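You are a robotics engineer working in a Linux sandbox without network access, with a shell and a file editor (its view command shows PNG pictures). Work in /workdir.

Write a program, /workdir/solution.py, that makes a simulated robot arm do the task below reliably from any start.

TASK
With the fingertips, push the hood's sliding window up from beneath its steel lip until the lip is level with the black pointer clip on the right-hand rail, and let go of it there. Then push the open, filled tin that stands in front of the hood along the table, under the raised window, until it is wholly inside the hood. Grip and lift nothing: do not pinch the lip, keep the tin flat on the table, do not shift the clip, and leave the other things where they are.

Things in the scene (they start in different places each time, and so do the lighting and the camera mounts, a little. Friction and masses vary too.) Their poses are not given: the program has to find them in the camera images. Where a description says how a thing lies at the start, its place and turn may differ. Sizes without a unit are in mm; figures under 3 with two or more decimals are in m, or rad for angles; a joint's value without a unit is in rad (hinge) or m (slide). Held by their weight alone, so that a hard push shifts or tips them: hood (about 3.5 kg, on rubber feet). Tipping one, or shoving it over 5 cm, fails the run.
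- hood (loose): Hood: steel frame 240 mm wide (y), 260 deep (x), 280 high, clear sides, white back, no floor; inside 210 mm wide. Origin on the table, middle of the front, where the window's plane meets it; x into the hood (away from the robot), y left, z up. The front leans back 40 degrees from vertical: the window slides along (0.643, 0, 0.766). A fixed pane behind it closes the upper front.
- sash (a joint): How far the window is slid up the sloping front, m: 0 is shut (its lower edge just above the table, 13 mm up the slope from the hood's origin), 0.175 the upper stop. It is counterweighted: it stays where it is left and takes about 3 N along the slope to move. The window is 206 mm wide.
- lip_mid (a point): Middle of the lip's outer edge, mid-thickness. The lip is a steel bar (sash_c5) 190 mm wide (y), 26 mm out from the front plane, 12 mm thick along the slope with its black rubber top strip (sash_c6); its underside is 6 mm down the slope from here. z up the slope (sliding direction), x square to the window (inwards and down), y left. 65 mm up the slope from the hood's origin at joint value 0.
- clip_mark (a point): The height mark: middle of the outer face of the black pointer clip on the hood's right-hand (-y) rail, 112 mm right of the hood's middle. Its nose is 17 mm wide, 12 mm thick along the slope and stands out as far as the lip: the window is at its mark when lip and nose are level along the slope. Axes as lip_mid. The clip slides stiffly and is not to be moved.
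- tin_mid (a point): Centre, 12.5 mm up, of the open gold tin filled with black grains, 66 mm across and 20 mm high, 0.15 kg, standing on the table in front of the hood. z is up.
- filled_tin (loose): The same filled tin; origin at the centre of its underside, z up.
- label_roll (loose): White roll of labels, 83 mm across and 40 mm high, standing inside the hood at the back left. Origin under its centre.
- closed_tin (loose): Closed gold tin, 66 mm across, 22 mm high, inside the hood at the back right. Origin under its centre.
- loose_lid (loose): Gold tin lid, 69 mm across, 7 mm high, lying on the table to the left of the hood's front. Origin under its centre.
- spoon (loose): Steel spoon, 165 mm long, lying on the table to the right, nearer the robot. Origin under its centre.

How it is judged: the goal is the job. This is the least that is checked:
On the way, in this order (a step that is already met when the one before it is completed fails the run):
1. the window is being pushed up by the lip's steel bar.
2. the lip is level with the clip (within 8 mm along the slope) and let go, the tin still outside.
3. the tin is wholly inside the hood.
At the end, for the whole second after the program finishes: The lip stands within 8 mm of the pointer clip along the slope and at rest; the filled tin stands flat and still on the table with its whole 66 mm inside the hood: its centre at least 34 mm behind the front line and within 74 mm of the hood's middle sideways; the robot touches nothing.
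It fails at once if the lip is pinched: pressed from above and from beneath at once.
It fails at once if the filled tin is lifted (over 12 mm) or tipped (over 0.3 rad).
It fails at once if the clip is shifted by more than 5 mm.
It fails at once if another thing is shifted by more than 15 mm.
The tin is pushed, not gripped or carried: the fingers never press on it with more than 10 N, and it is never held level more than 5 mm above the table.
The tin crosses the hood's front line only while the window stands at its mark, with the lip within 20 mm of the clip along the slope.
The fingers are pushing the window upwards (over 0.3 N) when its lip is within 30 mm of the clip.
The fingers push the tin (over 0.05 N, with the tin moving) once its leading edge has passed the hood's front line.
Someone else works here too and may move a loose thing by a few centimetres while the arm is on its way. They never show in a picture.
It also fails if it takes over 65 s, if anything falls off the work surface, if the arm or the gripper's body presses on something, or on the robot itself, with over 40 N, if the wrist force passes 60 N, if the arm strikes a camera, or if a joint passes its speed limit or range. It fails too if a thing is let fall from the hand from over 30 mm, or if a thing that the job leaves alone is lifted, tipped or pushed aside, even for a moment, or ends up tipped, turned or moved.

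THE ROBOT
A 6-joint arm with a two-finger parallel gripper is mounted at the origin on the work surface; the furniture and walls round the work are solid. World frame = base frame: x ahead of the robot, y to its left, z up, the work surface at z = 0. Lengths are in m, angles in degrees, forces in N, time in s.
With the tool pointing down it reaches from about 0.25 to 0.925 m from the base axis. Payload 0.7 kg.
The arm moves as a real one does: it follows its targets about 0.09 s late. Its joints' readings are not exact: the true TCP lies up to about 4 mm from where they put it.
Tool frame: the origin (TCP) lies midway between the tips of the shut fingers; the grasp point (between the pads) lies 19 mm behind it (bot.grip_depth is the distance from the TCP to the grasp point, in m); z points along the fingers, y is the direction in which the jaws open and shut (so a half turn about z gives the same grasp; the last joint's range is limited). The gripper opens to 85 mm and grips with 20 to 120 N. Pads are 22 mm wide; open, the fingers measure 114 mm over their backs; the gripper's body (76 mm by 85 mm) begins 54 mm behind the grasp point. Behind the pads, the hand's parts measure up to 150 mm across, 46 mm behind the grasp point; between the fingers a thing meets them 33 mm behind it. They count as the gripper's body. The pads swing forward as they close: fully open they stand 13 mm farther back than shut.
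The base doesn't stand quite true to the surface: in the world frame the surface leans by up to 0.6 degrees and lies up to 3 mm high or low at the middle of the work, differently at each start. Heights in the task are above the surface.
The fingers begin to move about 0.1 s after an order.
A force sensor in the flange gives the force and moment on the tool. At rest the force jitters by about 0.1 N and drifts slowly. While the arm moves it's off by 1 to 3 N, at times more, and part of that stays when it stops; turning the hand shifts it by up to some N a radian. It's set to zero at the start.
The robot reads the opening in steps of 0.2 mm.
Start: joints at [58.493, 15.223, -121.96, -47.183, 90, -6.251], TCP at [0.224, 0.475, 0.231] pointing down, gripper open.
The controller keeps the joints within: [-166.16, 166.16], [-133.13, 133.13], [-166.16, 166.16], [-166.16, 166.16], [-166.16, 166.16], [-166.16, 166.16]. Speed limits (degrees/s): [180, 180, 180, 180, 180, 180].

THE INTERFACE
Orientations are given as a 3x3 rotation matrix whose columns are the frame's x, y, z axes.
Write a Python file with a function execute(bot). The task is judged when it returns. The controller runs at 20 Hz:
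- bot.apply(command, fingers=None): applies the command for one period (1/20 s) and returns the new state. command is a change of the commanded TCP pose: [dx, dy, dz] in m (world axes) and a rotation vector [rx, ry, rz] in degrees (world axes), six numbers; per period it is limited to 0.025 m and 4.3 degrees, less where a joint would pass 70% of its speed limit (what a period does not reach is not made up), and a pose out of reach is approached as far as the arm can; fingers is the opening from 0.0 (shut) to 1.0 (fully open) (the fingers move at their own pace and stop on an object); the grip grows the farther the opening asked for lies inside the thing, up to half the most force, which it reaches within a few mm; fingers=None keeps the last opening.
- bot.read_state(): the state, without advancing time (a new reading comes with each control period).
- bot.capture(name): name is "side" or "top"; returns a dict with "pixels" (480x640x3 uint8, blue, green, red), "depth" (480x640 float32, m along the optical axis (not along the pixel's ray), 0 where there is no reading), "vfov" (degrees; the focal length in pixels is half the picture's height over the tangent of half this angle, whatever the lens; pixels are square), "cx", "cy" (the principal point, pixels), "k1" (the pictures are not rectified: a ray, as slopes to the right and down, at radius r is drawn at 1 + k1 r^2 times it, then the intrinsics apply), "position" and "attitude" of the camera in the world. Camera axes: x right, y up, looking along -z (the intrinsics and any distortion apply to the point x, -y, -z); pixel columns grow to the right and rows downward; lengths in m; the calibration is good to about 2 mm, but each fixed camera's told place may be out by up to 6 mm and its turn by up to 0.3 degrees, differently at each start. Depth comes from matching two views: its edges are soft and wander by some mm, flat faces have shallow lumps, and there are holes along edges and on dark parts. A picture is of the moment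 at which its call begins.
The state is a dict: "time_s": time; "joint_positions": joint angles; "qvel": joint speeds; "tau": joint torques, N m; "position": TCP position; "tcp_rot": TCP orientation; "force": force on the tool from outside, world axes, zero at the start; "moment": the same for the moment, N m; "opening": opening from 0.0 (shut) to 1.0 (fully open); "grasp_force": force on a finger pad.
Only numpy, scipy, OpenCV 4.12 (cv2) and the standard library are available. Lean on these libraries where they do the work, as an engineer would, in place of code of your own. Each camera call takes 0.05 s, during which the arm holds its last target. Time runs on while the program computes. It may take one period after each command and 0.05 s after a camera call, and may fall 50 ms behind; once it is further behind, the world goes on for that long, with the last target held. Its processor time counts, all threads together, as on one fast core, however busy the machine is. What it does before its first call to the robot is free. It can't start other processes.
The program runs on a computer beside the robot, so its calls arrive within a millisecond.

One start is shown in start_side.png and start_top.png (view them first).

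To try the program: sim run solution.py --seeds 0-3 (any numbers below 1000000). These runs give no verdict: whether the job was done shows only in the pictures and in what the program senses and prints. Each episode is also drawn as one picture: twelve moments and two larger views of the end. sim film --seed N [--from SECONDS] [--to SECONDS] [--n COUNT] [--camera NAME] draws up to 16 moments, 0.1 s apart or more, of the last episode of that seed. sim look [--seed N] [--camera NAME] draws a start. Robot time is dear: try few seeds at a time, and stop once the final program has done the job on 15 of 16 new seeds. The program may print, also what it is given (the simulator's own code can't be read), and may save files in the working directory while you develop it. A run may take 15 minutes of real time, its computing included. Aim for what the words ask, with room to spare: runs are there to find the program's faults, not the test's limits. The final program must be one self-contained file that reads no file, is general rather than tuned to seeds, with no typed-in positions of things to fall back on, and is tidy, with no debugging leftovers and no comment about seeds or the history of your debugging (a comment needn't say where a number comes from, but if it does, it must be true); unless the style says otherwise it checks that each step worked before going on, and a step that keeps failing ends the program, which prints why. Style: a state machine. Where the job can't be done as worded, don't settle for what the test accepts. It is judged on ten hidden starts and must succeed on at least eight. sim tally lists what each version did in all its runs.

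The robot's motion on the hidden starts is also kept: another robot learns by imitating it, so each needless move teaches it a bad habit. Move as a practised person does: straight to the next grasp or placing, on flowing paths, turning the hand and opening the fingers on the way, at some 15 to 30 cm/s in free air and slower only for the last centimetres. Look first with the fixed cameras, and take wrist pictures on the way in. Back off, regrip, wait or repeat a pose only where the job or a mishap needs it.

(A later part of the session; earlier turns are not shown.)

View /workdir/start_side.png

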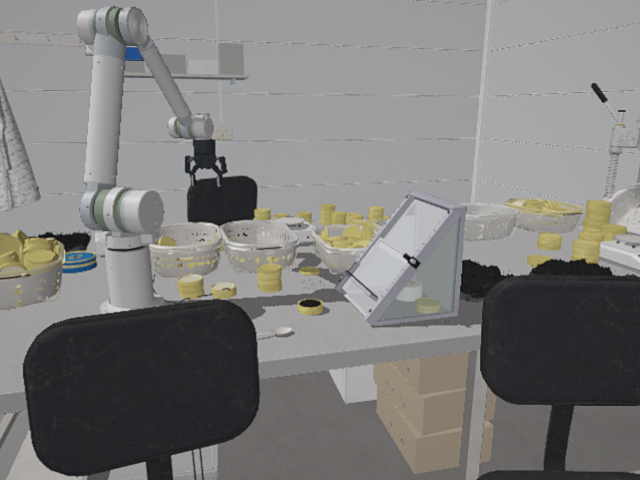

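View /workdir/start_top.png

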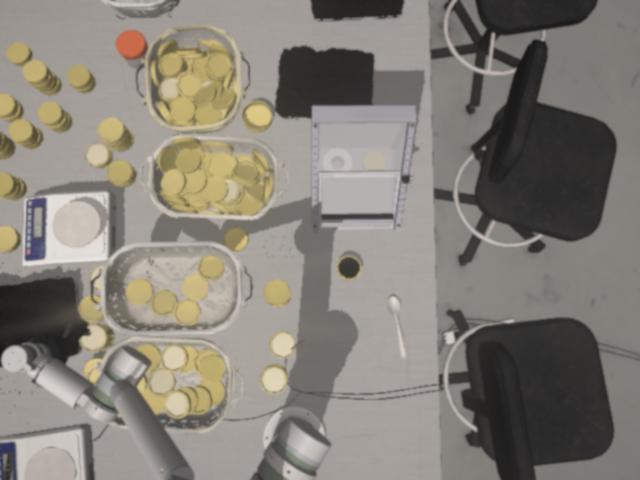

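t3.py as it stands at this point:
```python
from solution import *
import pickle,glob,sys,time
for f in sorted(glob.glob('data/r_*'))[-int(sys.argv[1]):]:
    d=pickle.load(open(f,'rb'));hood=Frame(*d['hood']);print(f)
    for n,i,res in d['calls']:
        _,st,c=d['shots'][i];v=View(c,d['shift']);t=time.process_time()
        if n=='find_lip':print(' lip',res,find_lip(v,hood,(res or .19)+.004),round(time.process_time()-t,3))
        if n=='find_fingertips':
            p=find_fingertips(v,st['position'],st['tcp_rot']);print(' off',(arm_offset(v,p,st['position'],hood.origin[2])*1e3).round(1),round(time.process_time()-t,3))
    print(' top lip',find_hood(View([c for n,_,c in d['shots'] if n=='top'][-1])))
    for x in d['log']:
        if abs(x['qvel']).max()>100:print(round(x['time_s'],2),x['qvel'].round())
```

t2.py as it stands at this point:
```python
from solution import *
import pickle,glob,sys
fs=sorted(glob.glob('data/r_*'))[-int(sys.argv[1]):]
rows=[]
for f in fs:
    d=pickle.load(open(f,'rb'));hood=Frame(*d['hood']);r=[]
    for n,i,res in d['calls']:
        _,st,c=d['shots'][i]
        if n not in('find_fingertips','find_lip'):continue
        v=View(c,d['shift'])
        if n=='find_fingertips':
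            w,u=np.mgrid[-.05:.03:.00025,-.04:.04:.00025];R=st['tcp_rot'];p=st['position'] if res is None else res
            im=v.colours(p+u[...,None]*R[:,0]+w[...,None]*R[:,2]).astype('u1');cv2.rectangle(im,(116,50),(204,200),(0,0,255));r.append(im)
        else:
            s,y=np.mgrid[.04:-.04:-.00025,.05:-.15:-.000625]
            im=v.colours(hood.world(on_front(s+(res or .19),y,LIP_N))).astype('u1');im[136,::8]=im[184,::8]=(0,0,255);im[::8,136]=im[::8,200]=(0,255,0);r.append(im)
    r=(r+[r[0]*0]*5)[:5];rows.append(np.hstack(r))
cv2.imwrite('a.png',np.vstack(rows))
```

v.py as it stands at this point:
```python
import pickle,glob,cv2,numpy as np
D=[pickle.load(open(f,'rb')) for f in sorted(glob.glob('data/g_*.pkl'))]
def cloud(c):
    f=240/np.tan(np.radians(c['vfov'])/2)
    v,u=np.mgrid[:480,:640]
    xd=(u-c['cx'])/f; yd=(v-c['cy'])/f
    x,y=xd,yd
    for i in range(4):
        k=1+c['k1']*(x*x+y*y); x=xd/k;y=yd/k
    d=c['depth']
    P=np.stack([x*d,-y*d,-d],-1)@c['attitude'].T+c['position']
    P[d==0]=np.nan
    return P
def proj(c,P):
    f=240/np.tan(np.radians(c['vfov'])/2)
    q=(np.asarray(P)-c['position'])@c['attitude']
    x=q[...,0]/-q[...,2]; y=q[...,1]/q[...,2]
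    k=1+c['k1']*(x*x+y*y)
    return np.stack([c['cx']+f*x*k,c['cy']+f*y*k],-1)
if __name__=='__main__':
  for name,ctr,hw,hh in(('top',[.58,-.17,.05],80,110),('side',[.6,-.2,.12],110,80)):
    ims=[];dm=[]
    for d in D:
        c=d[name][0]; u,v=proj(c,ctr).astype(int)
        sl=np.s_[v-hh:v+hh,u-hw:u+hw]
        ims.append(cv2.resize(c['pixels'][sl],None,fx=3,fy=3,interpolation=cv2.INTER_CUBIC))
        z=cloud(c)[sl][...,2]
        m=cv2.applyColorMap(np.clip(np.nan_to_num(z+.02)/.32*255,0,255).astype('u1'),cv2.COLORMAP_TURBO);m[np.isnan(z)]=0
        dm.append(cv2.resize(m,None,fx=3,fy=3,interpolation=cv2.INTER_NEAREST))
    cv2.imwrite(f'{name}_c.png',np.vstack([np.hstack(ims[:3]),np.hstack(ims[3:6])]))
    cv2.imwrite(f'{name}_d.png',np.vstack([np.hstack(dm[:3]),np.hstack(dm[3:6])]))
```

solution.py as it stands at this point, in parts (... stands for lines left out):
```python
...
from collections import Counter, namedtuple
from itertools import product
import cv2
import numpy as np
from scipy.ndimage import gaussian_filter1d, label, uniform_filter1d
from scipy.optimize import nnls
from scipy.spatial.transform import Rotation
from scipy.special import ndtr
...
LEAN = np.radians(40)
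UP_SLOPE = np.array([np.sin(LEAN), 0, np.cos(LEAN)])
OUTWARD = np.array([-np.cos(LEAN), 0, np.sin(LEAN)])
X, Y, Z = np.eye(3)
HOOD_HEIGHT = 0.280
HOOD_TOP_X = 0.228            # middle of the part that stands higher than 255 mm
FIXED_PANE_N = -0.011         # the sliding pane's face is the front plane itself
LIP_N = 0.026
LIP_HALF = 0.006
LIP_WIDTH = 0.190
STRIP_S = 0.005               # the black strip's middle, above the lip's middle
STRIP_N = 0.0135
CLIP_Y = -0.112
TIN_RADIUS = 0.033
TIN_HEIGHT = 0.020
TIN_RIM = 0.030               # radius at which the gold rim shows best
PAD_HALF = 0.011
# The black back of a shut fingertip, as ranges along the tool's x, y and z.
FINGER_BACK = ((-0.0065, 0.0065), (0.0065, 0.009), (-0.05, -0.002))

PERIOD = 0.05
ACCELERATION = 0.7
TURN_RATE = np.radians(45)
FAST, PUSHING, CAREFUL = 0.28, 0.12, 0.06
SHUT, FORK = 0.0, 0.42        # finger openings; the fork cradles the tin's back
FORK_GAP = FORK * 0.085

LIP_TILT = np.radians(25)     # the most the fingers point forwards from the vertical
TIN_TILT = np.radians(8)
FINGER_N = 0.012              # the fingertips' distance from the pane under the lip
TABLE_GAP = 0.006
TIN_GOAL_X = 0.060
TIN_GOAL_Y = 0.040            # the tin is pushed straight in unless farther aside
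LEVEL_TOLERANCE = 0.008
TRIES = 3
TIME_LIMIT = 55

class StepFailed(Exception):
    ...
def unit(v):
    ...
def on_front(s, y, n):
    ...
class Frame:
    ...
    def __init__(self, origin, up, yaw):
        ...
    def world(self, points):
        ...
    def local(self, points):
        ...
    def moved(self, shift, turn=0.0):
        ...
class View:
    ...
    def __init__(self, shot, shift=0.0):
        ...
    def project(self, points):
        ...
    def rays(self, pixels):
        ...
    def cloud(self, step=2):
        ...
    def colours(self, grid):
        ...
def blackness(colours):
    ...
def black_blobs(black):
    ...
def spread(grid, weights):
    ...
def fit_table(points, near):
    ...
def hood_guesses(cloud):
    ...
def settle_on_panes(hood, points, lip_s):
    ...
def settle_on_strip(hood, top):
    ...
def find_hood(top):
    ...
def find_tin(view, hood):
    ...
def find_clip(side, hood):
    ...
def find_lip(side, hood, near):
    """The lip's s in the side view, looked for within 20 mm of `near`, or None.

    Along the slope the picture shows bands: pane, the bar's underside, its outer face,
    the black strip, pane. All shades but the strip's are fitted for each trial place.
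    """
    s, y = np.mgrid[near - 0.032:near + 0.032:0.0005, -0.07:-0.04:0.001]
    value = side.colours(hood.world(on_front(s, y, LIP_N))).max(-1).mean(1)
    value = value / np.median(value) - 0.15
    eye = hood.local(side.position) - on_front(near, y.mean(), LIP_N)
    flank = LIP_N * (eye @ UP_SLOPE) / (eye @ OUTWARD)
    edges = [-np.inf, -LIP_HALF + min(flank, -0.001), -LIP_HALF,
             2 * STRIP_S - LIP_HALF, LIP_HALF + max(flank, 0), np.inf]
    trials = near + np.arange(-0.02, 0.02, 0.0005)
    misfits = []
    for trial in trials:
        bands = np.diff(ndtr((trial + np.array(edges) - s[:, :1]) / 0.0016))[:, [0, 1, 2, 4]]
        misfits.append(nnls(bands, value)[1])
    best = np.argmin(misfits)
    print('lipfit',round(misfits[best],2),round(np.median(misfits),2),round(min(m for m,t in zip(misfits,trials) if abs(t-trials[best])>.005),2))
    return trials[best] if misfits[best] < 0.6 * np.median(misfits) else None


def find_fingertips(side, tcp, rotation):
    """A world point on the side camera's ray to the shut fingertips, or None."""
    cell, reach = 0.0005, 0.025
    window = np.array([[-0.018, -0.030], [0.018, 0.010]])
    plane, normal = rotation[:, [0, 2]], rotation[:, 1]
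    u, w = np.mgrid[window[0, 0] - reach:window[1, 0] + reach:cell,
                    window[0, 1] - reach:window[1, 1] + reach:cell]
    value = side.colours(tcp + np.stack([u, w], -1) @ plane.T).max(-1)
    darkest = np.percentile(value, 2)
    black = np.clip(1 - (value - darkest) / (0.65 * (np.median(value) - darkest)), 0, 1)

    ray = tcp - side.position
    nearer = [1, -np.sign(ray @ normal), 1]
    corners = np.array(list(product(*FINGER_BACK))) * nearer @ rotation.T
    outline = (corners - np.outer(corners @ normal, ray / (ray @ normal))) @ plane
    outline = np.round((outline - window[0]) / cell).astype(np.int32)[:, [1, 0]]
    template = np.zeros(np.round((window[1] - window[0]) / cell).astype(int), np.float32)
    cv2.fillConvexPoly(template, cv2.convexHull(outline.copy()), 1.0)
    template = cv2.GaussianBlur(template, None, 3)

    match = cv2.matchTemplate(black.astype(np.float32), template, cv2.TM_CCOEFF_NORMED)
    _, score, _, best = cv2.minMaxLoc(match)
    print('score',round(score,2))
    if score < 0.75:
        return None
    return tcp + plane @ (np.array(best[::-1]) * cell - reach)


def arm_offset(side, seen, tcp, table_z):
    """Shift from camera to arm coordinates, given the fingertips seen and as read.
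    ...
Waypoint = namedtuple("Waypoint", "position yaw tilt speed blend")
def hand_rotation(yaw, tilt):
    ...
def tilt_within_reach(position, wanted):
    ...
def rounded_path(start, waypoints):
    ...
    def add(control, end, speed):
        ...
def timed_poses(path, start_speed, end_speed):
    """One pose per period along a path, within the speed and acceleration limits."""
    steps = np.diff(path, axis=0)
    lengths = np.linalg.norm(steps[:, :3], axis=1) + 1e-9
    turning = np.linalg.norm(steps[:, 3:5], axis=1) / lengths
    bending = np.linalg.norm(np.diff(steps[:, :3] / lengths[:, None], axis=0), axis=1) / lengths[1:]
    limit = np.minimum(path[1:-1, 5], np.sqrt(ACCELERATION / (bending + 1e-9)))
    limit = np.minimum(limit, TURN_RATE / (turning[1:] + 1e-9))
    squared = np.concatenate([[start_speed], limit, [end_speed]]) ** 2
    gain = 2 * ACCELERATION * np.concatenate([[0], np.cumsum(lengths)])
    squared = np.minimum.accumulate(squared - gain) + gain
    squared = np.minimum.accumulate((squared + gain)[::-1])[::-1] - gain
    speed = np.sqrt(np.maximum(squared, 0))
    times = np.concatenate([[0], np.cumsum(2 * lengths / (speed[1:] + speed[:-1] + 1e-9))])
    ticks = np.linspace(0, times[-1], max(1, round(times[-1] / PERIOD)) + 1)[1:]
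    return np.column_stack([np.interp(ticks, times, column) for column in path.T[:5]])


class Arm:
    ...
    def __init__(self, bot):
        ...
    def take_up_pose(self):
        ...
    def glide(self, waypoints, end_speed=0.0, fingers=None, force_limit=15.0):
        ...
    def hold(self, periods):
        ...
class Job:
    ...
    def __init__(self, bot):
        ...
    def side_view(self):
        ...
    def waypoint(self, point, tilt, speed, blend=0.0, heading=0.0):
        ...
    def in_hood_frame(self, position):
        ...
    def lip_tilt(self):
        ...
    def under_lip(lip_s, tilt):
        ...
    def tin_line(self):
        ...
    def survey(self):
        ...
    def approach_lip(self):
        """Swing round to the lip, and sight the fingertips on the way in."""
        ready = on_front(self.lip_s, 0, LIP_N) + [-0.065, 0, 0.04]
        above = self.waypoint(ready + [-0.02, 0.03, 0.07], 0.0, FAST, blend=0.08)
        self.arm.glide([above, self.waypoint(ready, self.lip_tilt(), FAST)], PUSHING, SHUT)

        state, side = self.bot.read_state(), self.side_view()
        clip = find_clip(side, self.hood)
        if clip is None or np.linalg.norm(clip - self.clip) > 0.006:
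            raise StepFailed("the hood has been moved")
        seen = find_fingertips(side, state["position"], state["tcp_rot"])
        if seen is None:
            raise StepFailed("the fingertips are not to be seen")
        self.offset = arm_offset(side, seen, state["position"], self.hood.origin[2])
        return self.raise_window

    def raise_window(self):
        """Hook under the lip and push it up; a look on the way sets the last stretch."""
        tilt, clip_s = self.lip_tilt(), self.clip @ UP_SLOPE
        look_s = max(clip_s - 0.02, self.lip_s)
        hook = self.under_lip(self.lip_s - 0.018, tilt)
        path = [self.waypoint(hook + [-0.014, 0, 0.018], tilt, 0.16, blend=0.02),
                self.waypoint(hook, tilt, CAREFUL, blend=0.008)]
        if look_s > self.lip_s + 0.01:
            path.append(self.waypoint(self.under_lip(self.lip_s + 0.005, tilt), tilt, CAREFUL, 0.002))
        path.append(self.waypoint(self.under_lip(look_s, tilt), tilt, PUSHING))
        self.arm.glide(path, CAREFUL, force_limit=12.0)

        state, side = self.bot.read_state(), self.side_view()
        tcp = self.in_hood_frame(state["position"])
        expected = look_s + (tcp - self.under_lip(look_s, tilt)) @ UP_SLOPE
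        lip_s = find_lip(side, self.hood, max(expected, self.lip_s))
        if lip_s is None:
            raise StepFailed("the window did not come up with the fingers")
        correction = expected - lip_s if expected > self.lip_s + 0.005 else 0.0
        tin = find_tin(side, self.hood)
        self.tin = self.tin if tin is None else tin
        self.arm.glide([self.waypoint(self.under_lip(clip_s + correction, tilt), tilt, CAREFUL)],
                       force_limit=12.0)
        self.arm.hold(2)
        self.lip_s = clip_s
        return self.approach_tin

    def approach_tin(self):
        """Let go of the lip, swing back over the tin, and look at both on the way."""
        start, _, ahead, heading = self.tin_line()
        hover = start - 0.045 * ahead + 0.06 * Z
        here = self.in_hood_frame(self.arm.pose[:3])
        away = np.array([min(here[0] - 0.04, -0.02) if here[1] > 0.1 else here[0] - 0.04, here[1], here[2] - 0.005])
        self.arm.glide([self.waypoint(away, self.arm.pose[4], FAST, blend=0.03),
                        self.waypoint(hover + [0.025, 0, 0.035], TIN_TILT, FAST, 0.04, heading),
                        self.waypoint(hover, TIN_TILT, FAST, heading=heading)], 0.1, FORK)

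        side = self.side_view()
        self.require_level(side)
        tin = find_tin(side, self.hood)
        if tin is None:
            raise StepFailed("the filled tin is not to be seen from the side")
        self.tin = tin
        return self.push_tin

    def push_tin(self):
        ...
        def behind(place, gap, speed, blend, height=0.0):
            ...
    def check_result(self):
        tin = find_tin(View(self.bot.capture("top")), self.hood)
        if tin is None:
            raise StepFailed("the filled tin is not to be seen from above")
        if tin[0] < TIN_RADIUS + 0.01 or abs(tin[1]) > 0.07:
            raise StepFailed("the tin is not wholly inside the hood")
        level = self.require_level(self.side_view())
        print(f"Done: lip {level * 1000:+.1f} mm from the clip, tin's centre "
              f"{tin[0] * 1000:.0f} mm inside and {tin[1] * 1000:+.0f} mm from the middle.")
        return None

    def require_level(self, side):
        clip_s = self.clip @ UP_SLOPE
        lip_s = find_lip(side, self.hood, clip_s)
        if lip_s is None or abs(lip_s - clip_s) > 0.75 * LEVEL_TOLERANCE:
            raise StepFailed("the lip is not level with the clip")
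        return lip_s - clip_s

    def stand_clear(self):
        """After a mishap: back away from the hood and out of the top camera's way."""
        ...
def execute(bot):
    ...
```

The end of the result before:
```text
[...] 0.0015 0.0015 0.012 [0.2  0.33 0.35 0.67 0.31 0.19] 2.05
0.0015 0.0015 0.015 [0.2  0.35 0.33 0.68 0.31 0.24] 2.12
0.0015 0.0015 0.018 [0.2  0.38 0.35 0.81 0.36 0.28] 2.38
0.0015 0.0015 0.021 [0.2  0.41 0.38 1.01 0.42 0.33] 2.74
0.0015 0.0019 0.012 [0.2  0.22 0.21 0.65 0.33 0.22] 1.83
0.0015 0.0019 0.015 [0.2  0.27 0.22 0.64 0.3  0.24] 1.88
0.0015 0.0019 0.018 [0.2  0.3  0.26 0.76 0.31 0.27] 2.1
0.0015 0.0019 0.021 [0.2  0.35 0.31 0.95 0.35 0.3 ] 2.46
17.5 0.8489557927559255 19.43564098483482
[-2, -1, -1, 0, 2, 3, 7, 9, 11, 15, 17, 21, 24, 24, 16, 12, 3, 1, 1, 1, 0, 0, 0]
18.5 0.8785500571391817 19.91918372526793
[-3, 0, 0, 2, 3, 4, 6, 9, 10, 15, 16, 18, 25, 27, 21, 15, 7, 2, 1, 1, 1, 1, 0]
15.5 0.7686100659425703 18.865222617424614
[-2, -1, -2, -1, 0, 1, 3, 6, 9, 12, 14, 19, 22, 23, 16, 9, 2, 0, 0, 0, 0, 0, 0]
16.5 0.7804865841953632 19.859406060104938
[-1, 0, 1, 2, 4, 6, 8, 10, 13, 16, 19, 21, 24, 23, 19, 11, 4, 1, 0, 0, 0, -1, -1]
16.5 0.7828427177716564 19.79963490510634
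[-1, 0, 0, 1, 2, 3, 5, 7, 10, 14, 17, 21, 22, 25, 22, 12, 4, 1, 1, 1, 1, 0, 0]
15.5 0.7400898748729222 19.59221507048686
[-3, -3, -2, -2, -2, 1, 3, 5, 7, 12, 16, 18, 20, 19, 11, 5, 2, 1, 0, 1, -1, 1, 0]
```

```bash
cd /workdir; python - <<'E'
s=open('solution.py').read()
def rep(a,b):
    global s
    assert a in s,a
    s=s.replace(a,b)
rep("STRIP_S = 0.005  ","STRIP_S = 0.00525")
rep("STRIP_N = 0.0135","STRIP_N = 0.0155\nFLANK = 0.016                 # how much of the lip's top or underside shows from the side")
rep("flank = LIP_N *","flank = FLANK *")
rep("/ 0.0016))","/ 0.0018))")
rep("0.6 * np.median(misfits)","0.7 * np.median(misfits)")
rep("FINGER_N = 0.012","FINGER_N = 0.013")
rep('''    match = cv2.matchTemplate(black.astype(np.float32), template, cv2.TM_CCOEFF_NORMED)
    _, score, _, best = cv2.minMaxLoc(match)
    print('score',round(score,2))
    if score < 0.75:
''','''    match = cv2.matchTemplate(black.astype(np.float32), template, cv2.TM_SQDIFF)
    misfit, _, best, _ = cv2.minMaxLoc(match)
    print('score',round(misfit/(template ** 2).sum(),2))
    if misfit > 0.5 * (template ** 2).sum():
''')
rep("TURN_RATE = np.radians(45)","TURN_RATES = np.radians([50, 24])   # yaw, tilt")
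rep("np.linalg.norm(steps[:, 3:5], axis=1) / lengths","np.abs(steps[:, 3:5] / TURN_RATES).max(1) / lengths")
rep("TURN_RATE / (turning[1:] + 1e-9)","1 / (turning[1:] + 1e-9)")
rep("[-0.02, 0.03, 0.07], 0.0, FAST","[-0.01, 0.04, 0.07], 0.7 * self.lip_tilt(), FAST")
rep("away = np.array([min(here[0] - 0.04, -0.02) if here[1] > 0.1 else here[0] - 0.04, here[1], here[2] - 0.005])","away = here - [0.04, 0, 0.005]")
rep('''        tin = find_tin(View(self.bot.capture("top")), self.hood)
''','''        top = View(self.bot.capture("top"))
        tin = find_tin(top, self.hood)
''')
rep('''        level = self.require_level(self.side_view())
''','''        strip = settle_on_strip(self.hood, top)
        level = self.require_level(strip and strip[1])
''')
rep('''        self.require_level(side)
''','''        self.require_level(find_lip(side, self.hood, self.clip @ UP_SLOPE))
''')
rep('''    def require_level(self, side):
        clip_s = self.clip @ UP_SLOPE
        lip_s = find_lip(side, self.hood, clip_s)
''','''    def require_level(self, lip_s):
        clip_s = self.clip @ UP_SLOPE
''')
rep('''        if lip_s is None:
            raise StepFailed("the window did''','''        if lip_s is None or abs(lip_s - max(expected, self.lip_s)) > 0.01:
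            raise StepFailed("the window did''')
open('solution.py','w').write(s)
E
python t3.py 2 | grep -v '^[0-9]'; cat solution.py devtail.py > dev.py; sim run dev.py --seeds 0-5; python t2.py 6
```

View /workdir/a.png

```text
data/r_1799217417551672309.pkl
score 0.03
 off [ -4.3   0.5 -12.7] 0.007
lipfit 0.27 1.22 0.86
 lip 0.15903983344719863 0.17053983344719867 0.003
lipfit 0.26 1.25 0.97
 lip 0.20222606913600047 0.2147260691360005 0.003
lipfit 0.26 1.25 0.97
 lip 0.20222606913600047 0.2147260691360005 0.003
 top lip (<solution.Frame object at 0x7f496d565c70>, np.float64(0.2137403611090409))
data/r_1799217421611623553.pkl
score 0.04
 off [ 3.9 -6.8 -5.5] 0.005
score 0.04
 off [ 3.8 -6.8 -5.5] 0.005
lipfit 0.18 1.99 1.62
 lip 0.17933988149228325 0.18033988149228328 0.003
lipfit 0.23 1.52 1.25
 lip 0.20575049669378792 0.20625049669378795 0.003
lipfit 0.23 1.51 1.24
 lip 0.20575049669378792 0.20625049669378795 0.003
 top lip (<solution.Frame object at 0x7f496d5e87a0>, np.float64(0.20656592847618033))
seed 0: ran (11.45 s)
  peaks (forces smoothed over 0.04 s; joint_speed as a share of its limit): {'wrist_N': 5.02, 'joint_speed': 0.33}
  printed:
    score 0.04
    lipfit 0.21 1.22 0.95
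    lipfit 0.3 1.3 0.98
    Done: lip -0.4 mm from the clip, tin's centre 56 mm inside and +37 mm from the middle.
    0.1 hood [ 509. -136.   12.] 7.2 lip 65.2 | 0.1 tin [-70.3  47.5] | 0.1 tin [-85.7  19.5] | 0.1 clip 202.2 2.9 | 3.0 clip 202.2 2.9 | offset [ -4.4   0.3 -12.9] | 5.3 lip 171.5 (exp 173.5) | 5.3 tin [-70.3  47.5] | 7.2 lip 203.2 (exp 202.2) | 7.2 tin [-71.5  47.1] | 10.1 tin [56.2 37.1]
    qmin [ -28.    5. -155. -128.   90.  -34.] qmax [  58.   58. -122.  -47.  103.   -6.]
seed 1: ran (11.35 s)
  peaks (forces smoothed over 0.04 s; joint_speed as a share of its limit): {'wrist_N': 4.44, 'joint_speed': 0.4}
  printed:
    score 0.04
    lipfit 0.27 1.93 1.56
    lipfit 0.23 1.57 1.23
    Done: lip -1.0 mm from the clip, tin's centre 61 mm inside and +35 mm from the middle.
    0.1 hood [536. -98.  -1.] -6.6 lip 78.2 | 0.1 tin [-80.   41.7] | 0.1 tin [-72.1  23.9] | 0.1 clip 205.8 4.0 | 2.9 clip 205.8 4.0 | offset [ 4.2 -7.  -5.2] | 5.2 lip 177.8 (exp 176.8) | 5.2 tin [-79.8  43. ] | 7.0 lip 206.8 (exp 205.8) | 7.0 tin [-80.   41.7] | 10.0 tin [61.4 35.3]
    qmin [ -19.    8. -153. -128.   90.  -11.] qmax [  58.   59. -121.  -47.   95.   -5.]
seed 2: ran (11.55 s)
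  peaks (forces smoothed over 0.04 s; joint_speed as a share of its limit): {'wrist_N': 4.54, 'joint_speed': 0.35}
  printed:
    score 0.02
    lipfit 0.27 1.2 0.97
    lipfit 0.35 1.34 0.9
    Done: lip -0.1 mm from the clip, tin's centre 57 mm inside and -13 mm from the middle.
    0.1 hood [ 472. -181.    6.] 6.5 lip 78.4 | 0.1 tin [-79.8  -8.7] | 0.1 tin [-86.7 -17.3] | 0.1 clip 206.7 7.8 | 3.0 clip 206.7 7.8 | offset [ -4.8  -3.8 -11.6] | 5.3 lip 177.3 (exp 178.3) | 5.3 tin [-79.9  -8.7] | 7.2 lip 208.7 (exp 206.7) | 7.2 tin [-79.9  -8.7] | 10.2 tin [ 57.3 -13.1]
    qmin [ -41.    2. -154. -126.   90.  -48.] qmax [  58.   58. -122.  -47.  104.   -6.]
seed 3: ran (11.5 s)
  peaks (forces smoothed over 0.04 s; joint_speed as a share of its limit): {'wrist_N': 4.06, 'joint_speed': 0.43}
  printed:
    score 0.02
    lipfit 0.26 1.06 0.88
    lipfit 0.3 1.18 0.85
    Done: lip +0.9 mm from the clip, tin's centre 58 mm inside and -45 mm from the middle.
    0.1 hood [ 565. -136.    2.] 1.5 lip 65.4 | 0.1 tin [-83.7 -33. ] | 0.1 tin [-88.1 -50.8] | 0.1 clip 189.0 8.6 | 3.0 clip 189.0 8.6 | offset [-2.5 -2.1 -5.1] | 5.2 lip 158.5 (exp 160.0) | 5.2 tin [-83.3 -32.2] | 7.0 lip 190.0 (exp 189.0) | 7.0 tin [-85.6 -34. ] | 10.2 tin [ 57.7 -44.6]
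    qmin [ -31.    8. -149. -122.   90.  -33.] qmax [  58.   58. -118.  -47.  101.   -6.]
seed 4: ran (11.4 s)
  peaks (forces smoothed over 0.04 s; joint_speed as a share of its limit): {'wrist_N': 4.5, 'joint_speed': 0.43}
  printed:
    score 0.02
    lipfit 0.25 1.07 0.76
    lipfit 0.22 1.23 0.96
    Done: lip +0.2 mm from the clip, tin's centre 60 mm inside and -15 mm from the middle.
    0.1 hood [ 558. -124.   -5.] 1.8 lip 64.4 | 0.1 tin [-96.9 -10.5] | 0.1 tin [-88.9   0.2] | 0.1 clip 182.6 3.5 | 3.0 clip 182.5 3.4 | offset [ 4.2 -1.8  4.5] | 5.1 lip 154.2 (exp 153.7) | 5.1 tin [-96.6  -8.9] | 6.9 lip 183.6 (exp 182.6) | 6.9 tin [-97.4 -10.7] | 10.1 tin [ 60.  -15.4]
    qmin [ -28.    9. -150. -123.   90.  -30.] qmax [  58.   58. -119.  -47.  100.   -6.]
seed 5: ran (11.45 s)
  peaks (forces smoothed over 0.04 s; joint_speed as a share of its limit): {'wrist_N': 4.42, 'joint_speed': 0.46}
  printed:
    score 0.03
    lipfit 0.28 1.1 0.92
    lipfit 0.22 1.05 0.9
    Done: lip -0.9 mm from the clip, tin's centre 60 mm inside and -49 mm from the middle.
    0.1 hood [ 561. -126.   -1.] -3.8 lip 65.9 | 0.1 tin [-84.2 -45.3] | 0.1 tin [-84.6 -39.6] | 0.1 clip 190.6 1.7 | 3.0 clip 190.6 1.7 | offset [ 1.1 -5.3 -4.3] | 5.2 lip 162.7 (exp 161.7) | 5.2 tin [-84.1 -45.1] | 7.0 lip 191.6 (exp 190.6) | 7.0 tin [-85.7 -45.1] | 10.1 tin [ 59.5 -49.2]
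    qmin [ -31.    9. -148. -125.   90.  -29.] qmax [  58.   58. -118.  -47.   98.   -6.]
seed 0 drawn, picture: /workdir/pics/film_15_0.png
seed 1 drawn, picture: /workdir/pics/film_15_1.png
seed 2 drawn, picture: /workdir/pics/film_15_2.png
seed 3 drawn, picture: /workdir/pics/film_15_3.png
seed 4 drawn, picture: /workdir/pics/film_15_4.png
seed 5 drawn, picture: /workdir/pics/film_15_5.png
6 run
```

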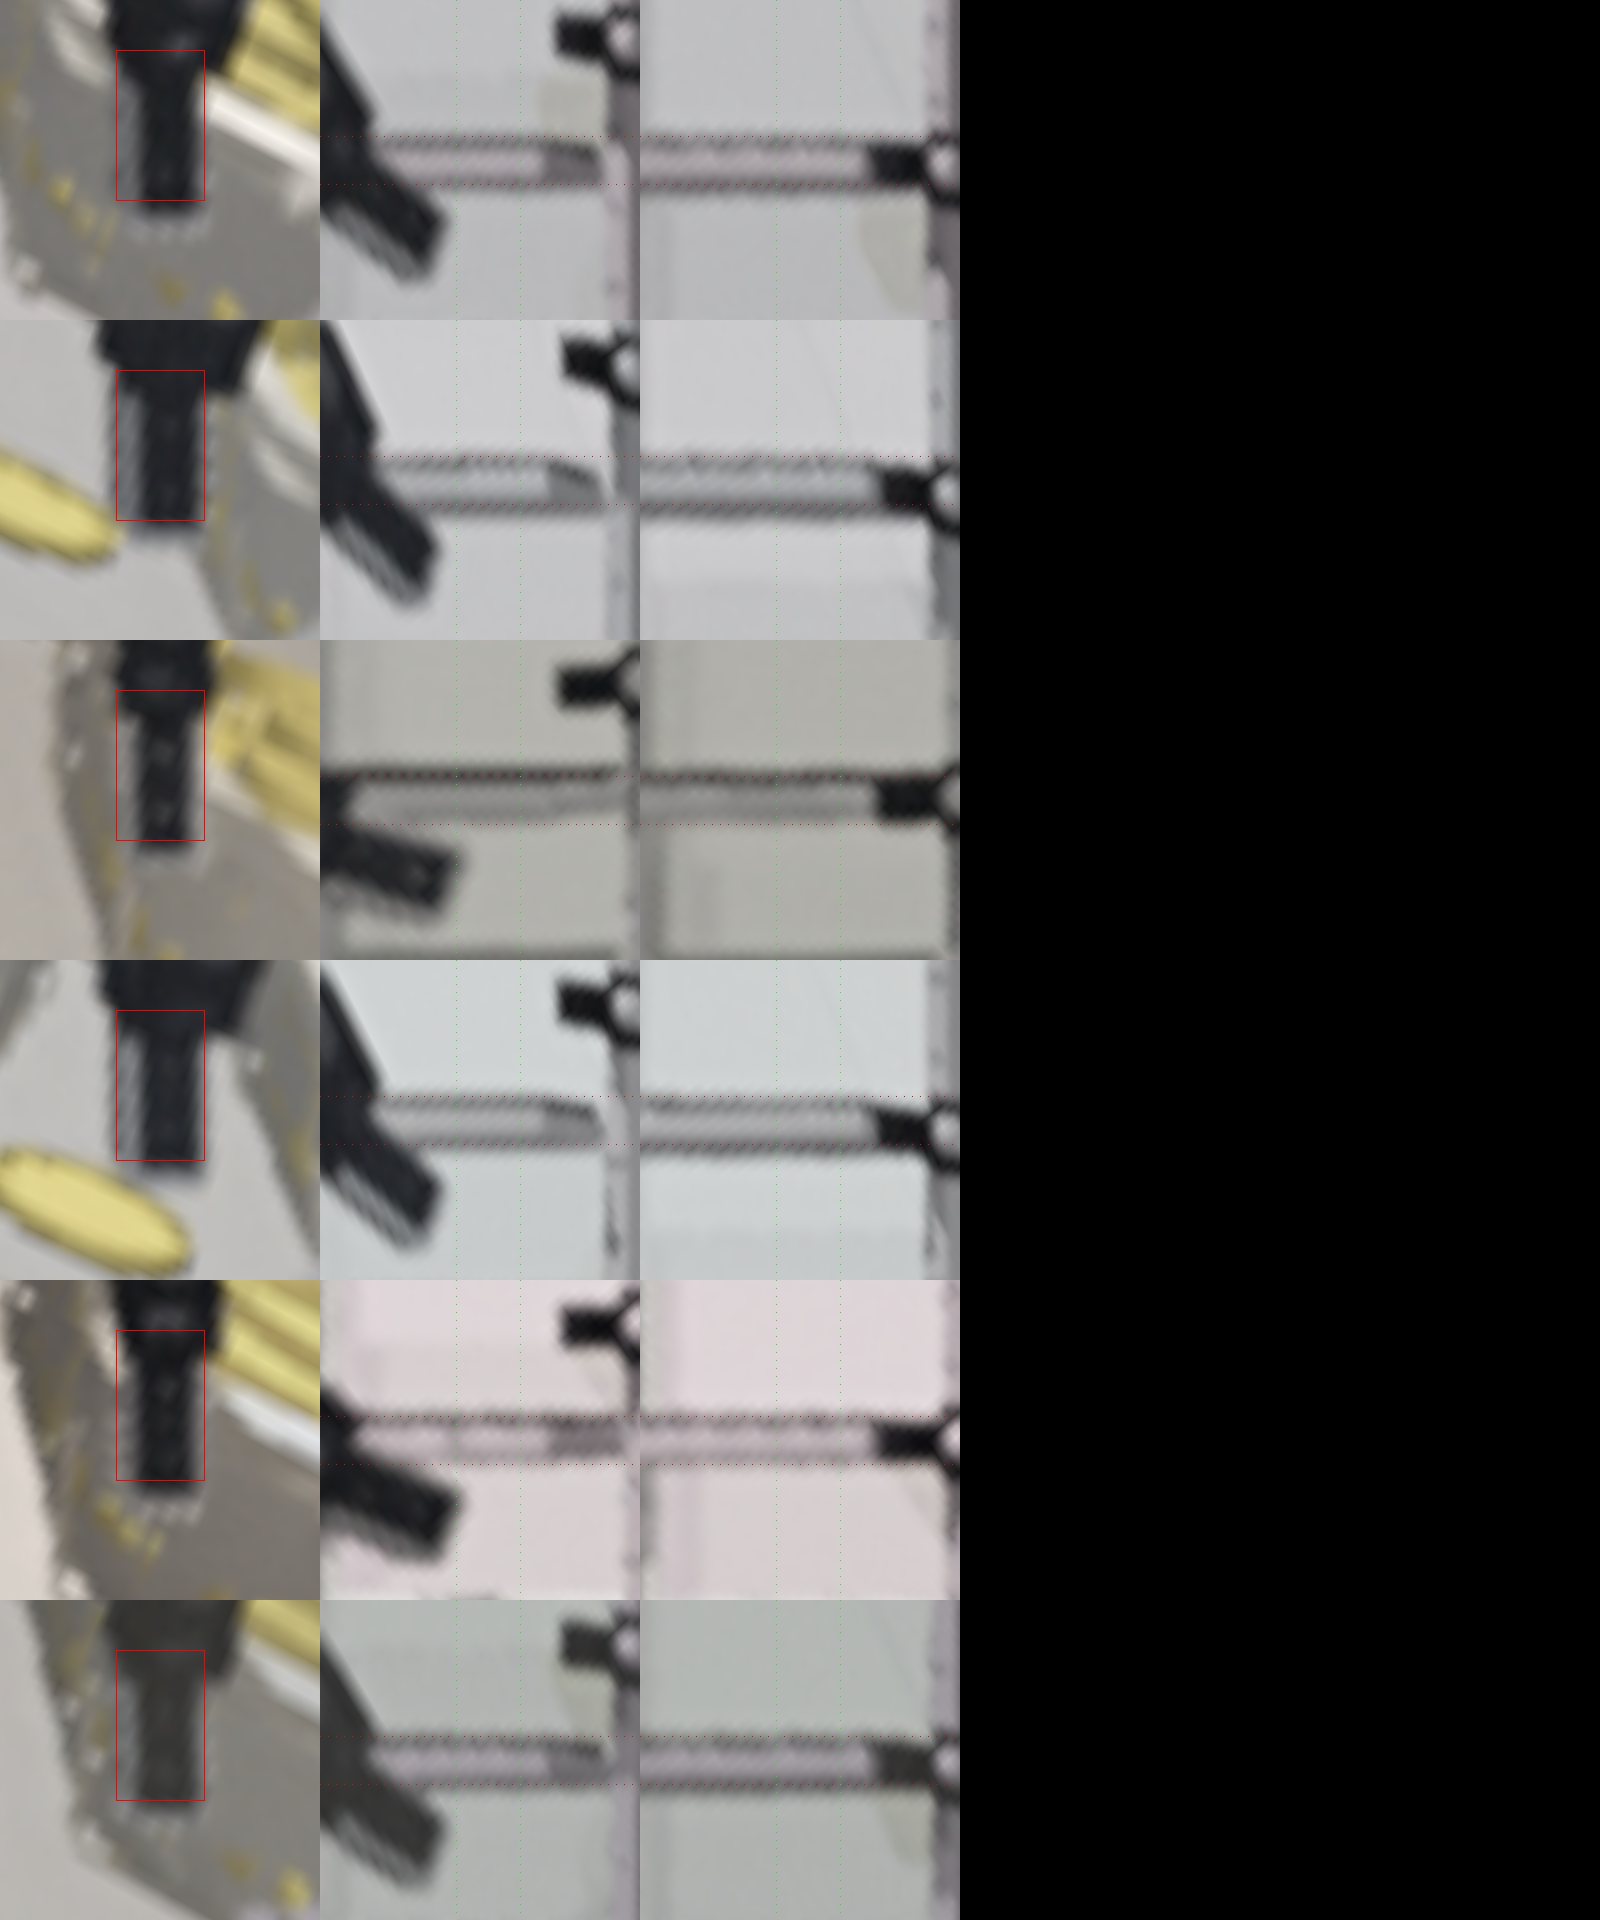

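```bash
cd /workdir; sed -i "/print('score'/d; /print('lipfit'/d" solution.py; cp solution.py touch.py; cat >> touch.py <<'E'


def execute(bot):
    j=Job(bot);j.survey();j.approach_lip();a=j.arm
    def sight(tag):
        st,side=bot.read_state(),j.side_view();seen=find_fingertips(side,st['position'],st['tcp_rot'])
        print(tag,(arm_offset(side,seen,st['position'],j.hood.origin[2])*1e3).round(1))
    print('moving',(j.offset*1e3).round(1),'table',j.hood.origin[2].round(4));a.hold(10);sight('still')
    def touch(d):
        a.hold(10);f0=bot.read_state()['force']
        for i in range(200):
            st=bot.apply(np.r_[d*.0003,0,0,0]);a.pose[:3]+=d*.0003
            if (f0-st['force'])@d>2.0:break
        return j.in_hood_frame(st['position'])
    t=j.lip_tilt();p=j.under_lip(j.lip_s-.02,t)
    a.glide([j.waypoint(p+[-.014,0,.018],t,.1,.01),j.waypoint(p,t,.05)])
    q=touch(-j.hood.axes@OUTWARD);print('pane at n=%.1f'%((q+PAD_HALF*np.array([np.cos(t),0,np.sin(t)]))@OUTWARD*1e3))
    y=-.05 if j.tin[1]>0 else .05
    a.glide([j.waypoint(p+[-.03,0,.02],t,.1,.01),j.waypoint([-.035,y,.05],0,.1,.01),j.waypoint([-.035,y,.012],0,.05)])
    q=touch(-Z);print('table at z=%.1f'%(q[2]*1e3),'robot z',bot.read_state()['position'][2].round(4))
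    a.glide([j.waypoint([-.035,y,.05],0,.1)]);a.hold(6);sight('low')
    v=View(bot.capture('top'));p=j.in_hood_frame(bot.read_state()['position'])
    x,yy=np.mgrid[.06:-.06:-.0005,.09:-.09:-.0005]
    im=v.colours(j.hood.world(p+np.stack([x,yy,0*x+.085],-1))).astype('u1');im[:,180]=(0,0,255);im[120]=(0,0,255);im[:,60]=im[:,300]=(0,255,0)
    cv2.imwrite('data/k_%d.png'%(j.hood.origin[0]*1e3),im)
E
sim run touch.py --seeds 0,1,3,5 || sim run touch.py --seeds 0-3; python -c "
import cv2,glob,numpy as np
print(sorted(glob.glob('data/k_*')))
cv2.imwrite('a.png',np.hstack([cv2.imread(f) for f in sorted(glob.glob('data/k_*'))]))"
```

View /workdir/a.png

```text
seed 0: ran (14.25 s)
  peaks (forces smoothed over 0.04 s; joint_speed as a share of its limit): {'wrist_N': 14.24, 'joint_speed': 0.33}
  printed:
    moving [ -4.4   0.3 -12.9] table 0.0118
    still [ -3.9   0.2 -12.8]
    pane at n=0.6
    table at z=3.2 robot z 0.0018
    low [ -4.6   0.3 -12.9]
seed 1: ran (13.25 s)
  peaks (forces smoothed over 0.04 s; joint_speed as a share of its limit): {'wrist_N': 12.19, 'joint_speed': 0.4}
  printed:
    moving [ 4.2 -7.  -5.2] table -0.001
    still [ 4.2 -7.  -5. ]
    pane at n=3.9
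    table at z=5.9 robot z -0.0001
    low [ 2.3 -7.3 -4.6]
seed 3: ran (15.2 s)
  peaks (forces smoothed over 0.04 s; joint_speed as a share of its limit): {'wrist_N': 11.37, 'joint_speed': 0.43}
  printed:
    moving [-2.5 -2.1 -5.1] table 0.0019
    still [-2.4 -2.5 -5.4]
    pane at n=-1.8
    table at z=1.0 robot z -0.0023
    low [-4.4 -1.3 -4.6]
seed 5: ran (14.2 s)
  peaks (forces smoothed over 0.04 s; joint_speed as a share of its limit): {'wrist_N': 12.25, 'joint_speed': 0.46}
  printed:
    moving [ 1.1 -5.3 -4.3] table -0.0014
    still [ 0.5 -4.7 -3.7]
    pane at n=0.8
    table at z=3.8 robot z -0.0013
    low [-2.  -5.  -4.2]
seed 0 drawn, picture: /workdir/pics/film_19_0.png
seed 1 drawn, picture: /workdir/pics/film_19_1.png
seed 3 drawn, picture: /workdir/pics/film_19_3.png
seed 5 drawn, picture: /workdir/pics/film_19_5.png
4 run
['data/k_509.png', 'data/k_535.png', 'data/k_560.png', 'data/k_565.png']
```

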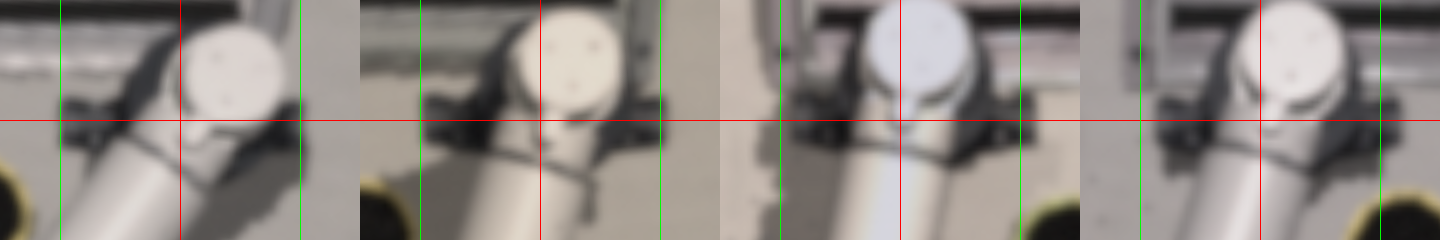

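```bash
cd /workdir; sed -i 's/(-0.05, -0.002))/(-0.05, -0.007))/; s/^TABLE_GAP = 0.006/TABLE_GAP = 0.008/; s/\[\[-0.018, -0.030\], \[0.018, 0.010\]\]/[[-0.018, -0.035], [0.018, 0.005]]/' solution.py touch.py; rm data/k_*; sim run touch.py --seeds 6-9 | grep -v drawn; cat solution.py devtail.py > dev.py; sim run dev.py --seeds 10-17 | grep -v drawn
```

```text
seed 6: stopped at 0.10 s: the program stopped with an error, or used up its computing time (0.1 s)
  peaks (forces smoothed over 0.04 s; joint_speed as a share of its limit): {'wrist_N': 0.01, 'joint_speed': 0.0}
  printed:
    Traceback (most recent call last):
      File "/workdir/touch.py", line 609, in execute
        j=Job(bot);j.survey();j.approach_lip();a=j.arm
                   ~~~~~~~~^^
      File "/workdir/touch.py", line 462, in survey
        raise StepFailed("the filled tin is not to be seen from above")
    program.StepFailed: the filled tin is not to be seen from above
seed 7: stopped at 0.10 s: the program stopped with an error, or used up its computing time (0.1 s)
  peaks (forces smoothed over 0.04 s; joint_speed as a share of its limit): {'wrist_N': 0.01, 'joint_speed': 0.0}
  printed:
    Traceback (most recent call last):
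      File "/workdir/touch.py", line 609, in execute
        j=Job(bot);j.survey();j.approach_lip();a=j.arm
                   ~~~~~~~~^^
      File "/workdir/touch.py", line 473, in survey
        raise StepFailed("the clip is not to be seen")
    program.StepFailed: the clip is not to be seen
seed 8: stopped at 0.10 s: the program stopped with an error, or used up its computing time (0.1 s)
  peaks (forces smoothed over 0.04 s; joint_speed as a share of its limit): {'wrist_N': 0.01, 'joint_speed': 0.0}
  printed:
    Traceback (most recent call last):
      File "/workdir/touch.py", line 609, in execute
        j=Job(bot);j.survey();j.approach_lip();a=j.arm
                   ~~~~~~~~^^
      File "/workdir/touch.py", line 473, in survey
        raise StepFailed("the clip is not to be seen")
    program.StepFailed: the clip is not to be seen
seed 9: ran (15.55 s)
  peaks (forces smoothed over 0.04 s; joint_speed as a share of its limit): {'wrist_N': 12.52, 'joint_speed': 0.4}
  printed:
    moving [-7.8  2.3 -0.4] table 0.0001
    still [-7.6  3.3  0.6]
    pane at n=-0.8
    table at z=-0.1 robot z 0.0001
    low [-7.3  2.7  0.1]
4 run
seed 10: ran (2.1 s)
  peaks (forces smoothed over 0.04 s; joint_speed as a share of its limit): {'wrist_N': 0.02, 'joint_speed': 0.0}
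  printed:
    Trying again after survey: the filled tin is not to be seen from the side.
    Trying again after survey: the filled tin is not to be seen from the side.
    Giving up in survey: the filled tin is not to be seen from the side.
    0.1 hood [ 486. -133.   -2.] -4.4 lip 86.0 | 0.1 tin [-89.4 -35.4] | 0.1 find_tin NONE | 0.4 hood [ 487. -133.   -2.] -4.4 lip 85.2 | 0.4 tin [-89.9 -35. ] | 0.4 find_tin NONE | 0.8 hood [ 486. -133.   -2.] -4.4 lip 86.5 | 0.8 tin [-88.9 -35.3] | 0.8 find_tin NONE
    qmin [  58.   15. -122.  -47.   90.   -6.] qmax [  58.   15. -122.  -47.   90.   -6.]
seed 11: ran (11.55 s)
  peaks (forces smoothed over 0.04 s; joint_speed as a share of its limit): {'wrist_N': 4.42, 'joint_speed': 0.31}
  printed:
    Done: lip +3.0 mm from the clip, tin's centre 57 mm inside and -48 mm from the middle.
    0.1 hood [ 512. -100.   -9.] -8.1 lip 68.4 | 0.1 tin [-95.7 -37.6] | 0.1 tin [-86.7  -9.6] | 0.1 clip 211.3 5.1 | 2.8 clip 211.3 5.2 | offset [ 4.4 -4.5  5.1] | 5.2 lip 182.0 (exp 182.5) | 5.2 tin [-95.8 -37.6] | 7.0 lip 212.8 (exp 211.3) | 7.0 tin [-95.9 -37.5] | 10.2 tin [ 57.2 -48. ]
    qmin [ -27.    9. -155. -133.   90.  -19.] qmax [  58.   59. -122.  -47.   95.   -4.]
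seed 12: ran (11.3 s)
  peaks (forces smoothed over 0.04 s; joint_speed as a share of its limit): {'wrist_N': 4.05, 'joint_speed': 0.42}
  printed:
    Done: lip +0.3 mm from the clip, tin's centre 62 mm inside and +27 mm from the middle.
    0.1 hood [ 574. -121.    1.] 2.6 lip 82.3 | 0.1 tin [-94.9  27. ] | 0.1 tin [-102.3   24.8] | 0.1 clip 181.6 2.6 | 3.0 clip 181.6 2.6 | offset [-0.7  0.7 -0.7] | 5.0 lip 154.9 (exp 152.9) | 5.0 tin [-94.5  27.9] | 6.8 lip 182.6 (exp 181.6) | 6.8 tin [-95.9  27.1] | 9.9 tin [61.5 27.5]
    qmin [ -23.    8. -150. -122.   90.  -25.] qmax [  58.   55. -118.  -47.  100.   -6.]
seed 13: ran (11.45 s)
  peaks (forces smoothed over 0.04 s; joint_speed as a share of its limit): {'wrist_N': 4.02, 'joint_speed': 0.46}
  printed:
    Done: lip +1.3 mm from the clip, tin's centre 61 mm inside and -42 mm from the middle.
    0.1 hood [570. -96.  -2.] -4.1 lip 66.9 | 0.1 tin [-78.9 -48.8] | 0.1 tin [-83.7 -45.1] | 0.1 clip 212.0 1.0 | 2.9 clip 212.0 1.0 | offset [-6.5  0.4 -0.2] | 5.2 lip 183.0 (exp 183.0) | 5.2 tin [-78.7 -48.2] | 7.1 lip 213.0 (exp 212.0) | 7.1 tin [-80.1 -48.7] | 10.1 tin [ 60.5 -41.9]
    qmin [ -27.   10. -147. -126.   90.  -26.] qmax [  58.   58. -116.  -47.   96.   -6.]
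seed 14: ran (11.15 s)
  peaks (forces smoothed over 0.04 s; joint_speed as a share of its limit): {'wrist_N': 4.52, 'joint_speed': 0.33}
  printed:
    Done: lip -2.0 mm from the clip, tin's centre 57 mm inside and +25 mm from the middle.
    0.1 hood [ 509. -115.    9.] 6.4 lip 79.1 | 0.1 tin [-74.2  21. ] | 0.1 tin [-86.7 -15.7] | 0.1 clip 197.7 2.1 | 2.9 clip 197.7 2.1 | offset [ 1.  -1.1 -9.7] | 5.0 lip 170.5 (exp 169.0) | 5.0 tin [-75.5  22.7] | 6.8 lip 199.2 (exp 197.7) | 6.8 tin [-74.   22.5] | 9.8 tin [57.1 24.7]
    qmin [ -25.    5. -154. -128.   90.  -32.] qmax [  58.   58. -122.  -47.  102.   -6.]
seed 15: ran (2.1 s)
  peaks (forces smoothed over 0.04 s; joint_speed as a share of its limit): {'wrist_N': 0.02, 'joint_speed': 0.0}
  printed:
    Trying again after survey: the filled tin is not to be seen from above.
    Trying again after survey: the filled tin is not to be seen from above.
    Giving up in survey: the filled tin is not to be seen from above.
    0.1 hood [ 480. -165.   -4.] -7.8 lip 75.8 | 0.1 find_tin NONE | 0.4 hood [ 478. -164.   -5.] -7.8 lip 78.9 | 0.4 find_tin NONE | 0.8 hood [ 479. -165.   -5.] -7.7 lip 76.9 | 0.8 find_tin NONE
    qmin [  58.   15. -122.  -47.   90.   -6.] qmax [  58.   15. -122.  -47.   90.   -6.]
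seed 16: ran (11.5 s)
  peaks (forces smoothed over 0.04 s; joint_speed as a share of its limit): {'wrist_N': 4.63, 'joint_speed': 0.32}
  printed:
    Done: lip +0.5 mm from the clip, tin's centre 57 mm inside and +35 mm from the middle.
    0.1 hood [ 517. -103.    9.] 4.0 lip 80.9 | 0.1 tin [-92.9  47.2] | 0.1 tin [-94.1  30.7] | 0.1 clip 205.6 3.6 | 2.9 clip 205.6 3.7 | offset [ 1.7  3.4 -4.6] | 5.1 lip 177.5 (exp 177.0) | 5.1 tin [-92.8  46.9] | 7.0 lip 207.1 (exp 205.6) | 7.0 tin [-93.5  46.9] | 10.2 tin [56.8 35.1]
    qmin [ -23.    6. -155. -127.   89.  -25.] qmax [  58.   56. -122.  -47.  100.   -6.]
seed 17: ran (11.25 s)
  peaks (forces smoothed over 0.04 s; joint_speed as a share of its limit): {'wrist_N': 4.82, 'joint_speed': 0.33}
  printed:
    Done: lip -0.4 mm from the clip, tin's centre 59 mm inside and +13 mm from the middle.
    0.1 hood [ 503. -127.   -4.] -4.4 lip 62.1 | 0.1 tin [-88.4  15.7] | 0.1 tin [-87.5  11.7] | 0.1 clip 185.8 5.6 | 2.9 clip 185.8 5.6 | offset [ 3.5 -1.5  3.1] | 5.0 lip 159.1 (exp 157.1) | 5.0 tin [-88.7  13.9] | 6.8 lip 186.3 (exp 185.8) | 6.8 tin [-88.4  15.7] | 9.9 tin [59.  13.4]
    qmin [ -25.    7. -155. -132.   90.  -20.] qmax [  58.   59. -122.  -47.   97.   -5.]
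8 run
```

```bash
cd /workdir; sed -i '/print/d; /for n in (.top.,.side.):$/{x;s/^/x/;/xx/{x;d};x}' grab.py; sed -i 's/range(3)/range(1)/' grab.py; cat grab.py; sim run grab.py --seeds 6,7,8,10,15 | tail -1; cat > t5.py <<'E'
from solution import *
from v import D
import sys
R=[]
for d in D[6:]:
    top=View(d['top'][0]);hood,ls=find_hood(top);side=View(d['side'][0])
    x, y = np.mgrid[-0.16:-0.02:.0005, -0.09:0.09:.0005];g=hood.world(np.stack([x,y,0*x+.02],-1))
    s, n = np.mgrid[0.14:0.25:0.0005, -0.09:0.09:0.0005]
    c=side.colours(hood.world(on_front(s, CLIP_Y, n)))
    R.append(np.vstack([top.colours(g),side.colours(g),c,np.repeat(blackness(c)[...,None]*255,3,2)]))
    print(find_tin(top,hood),find_tin(side,hood),np.median(top.colours(g),(0,1)))
cv2.imwrite('a.png',np.hstack(R).astype('u1'))
E
python t5.py
```

View /workdir/a.png

```text
import pickle,time,os
import numpy as np
def execute(bot):
    s=bot.read_state()
    d={'s':s}
    for n in ('top','side'):
        d[n]=[bot.capture(n) for i in range(1)]
    pickle.dump(d,open('data/g_%d.pkl'%time.time_ns(),'wb'))
5 run
[-0.08519936 -0.0118837   0.02      ] [-0.08706736 -0.03208707  0.02      ] [175. 190. 205.]
[-0.09877484  0.03321474  0.02      ] [-0.10616871  0.03341001  0.02      ] [151. 154. 161.]
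None [-0.07558918 -0.02312049  0.02      ] [157. 158. 165.]
[-0.08944513 -0.03542412  0.02      ] None [169. 176. 187.]
None [-0.07853384 -0.02296206  0.02      ] [182. 189. 197.]
```

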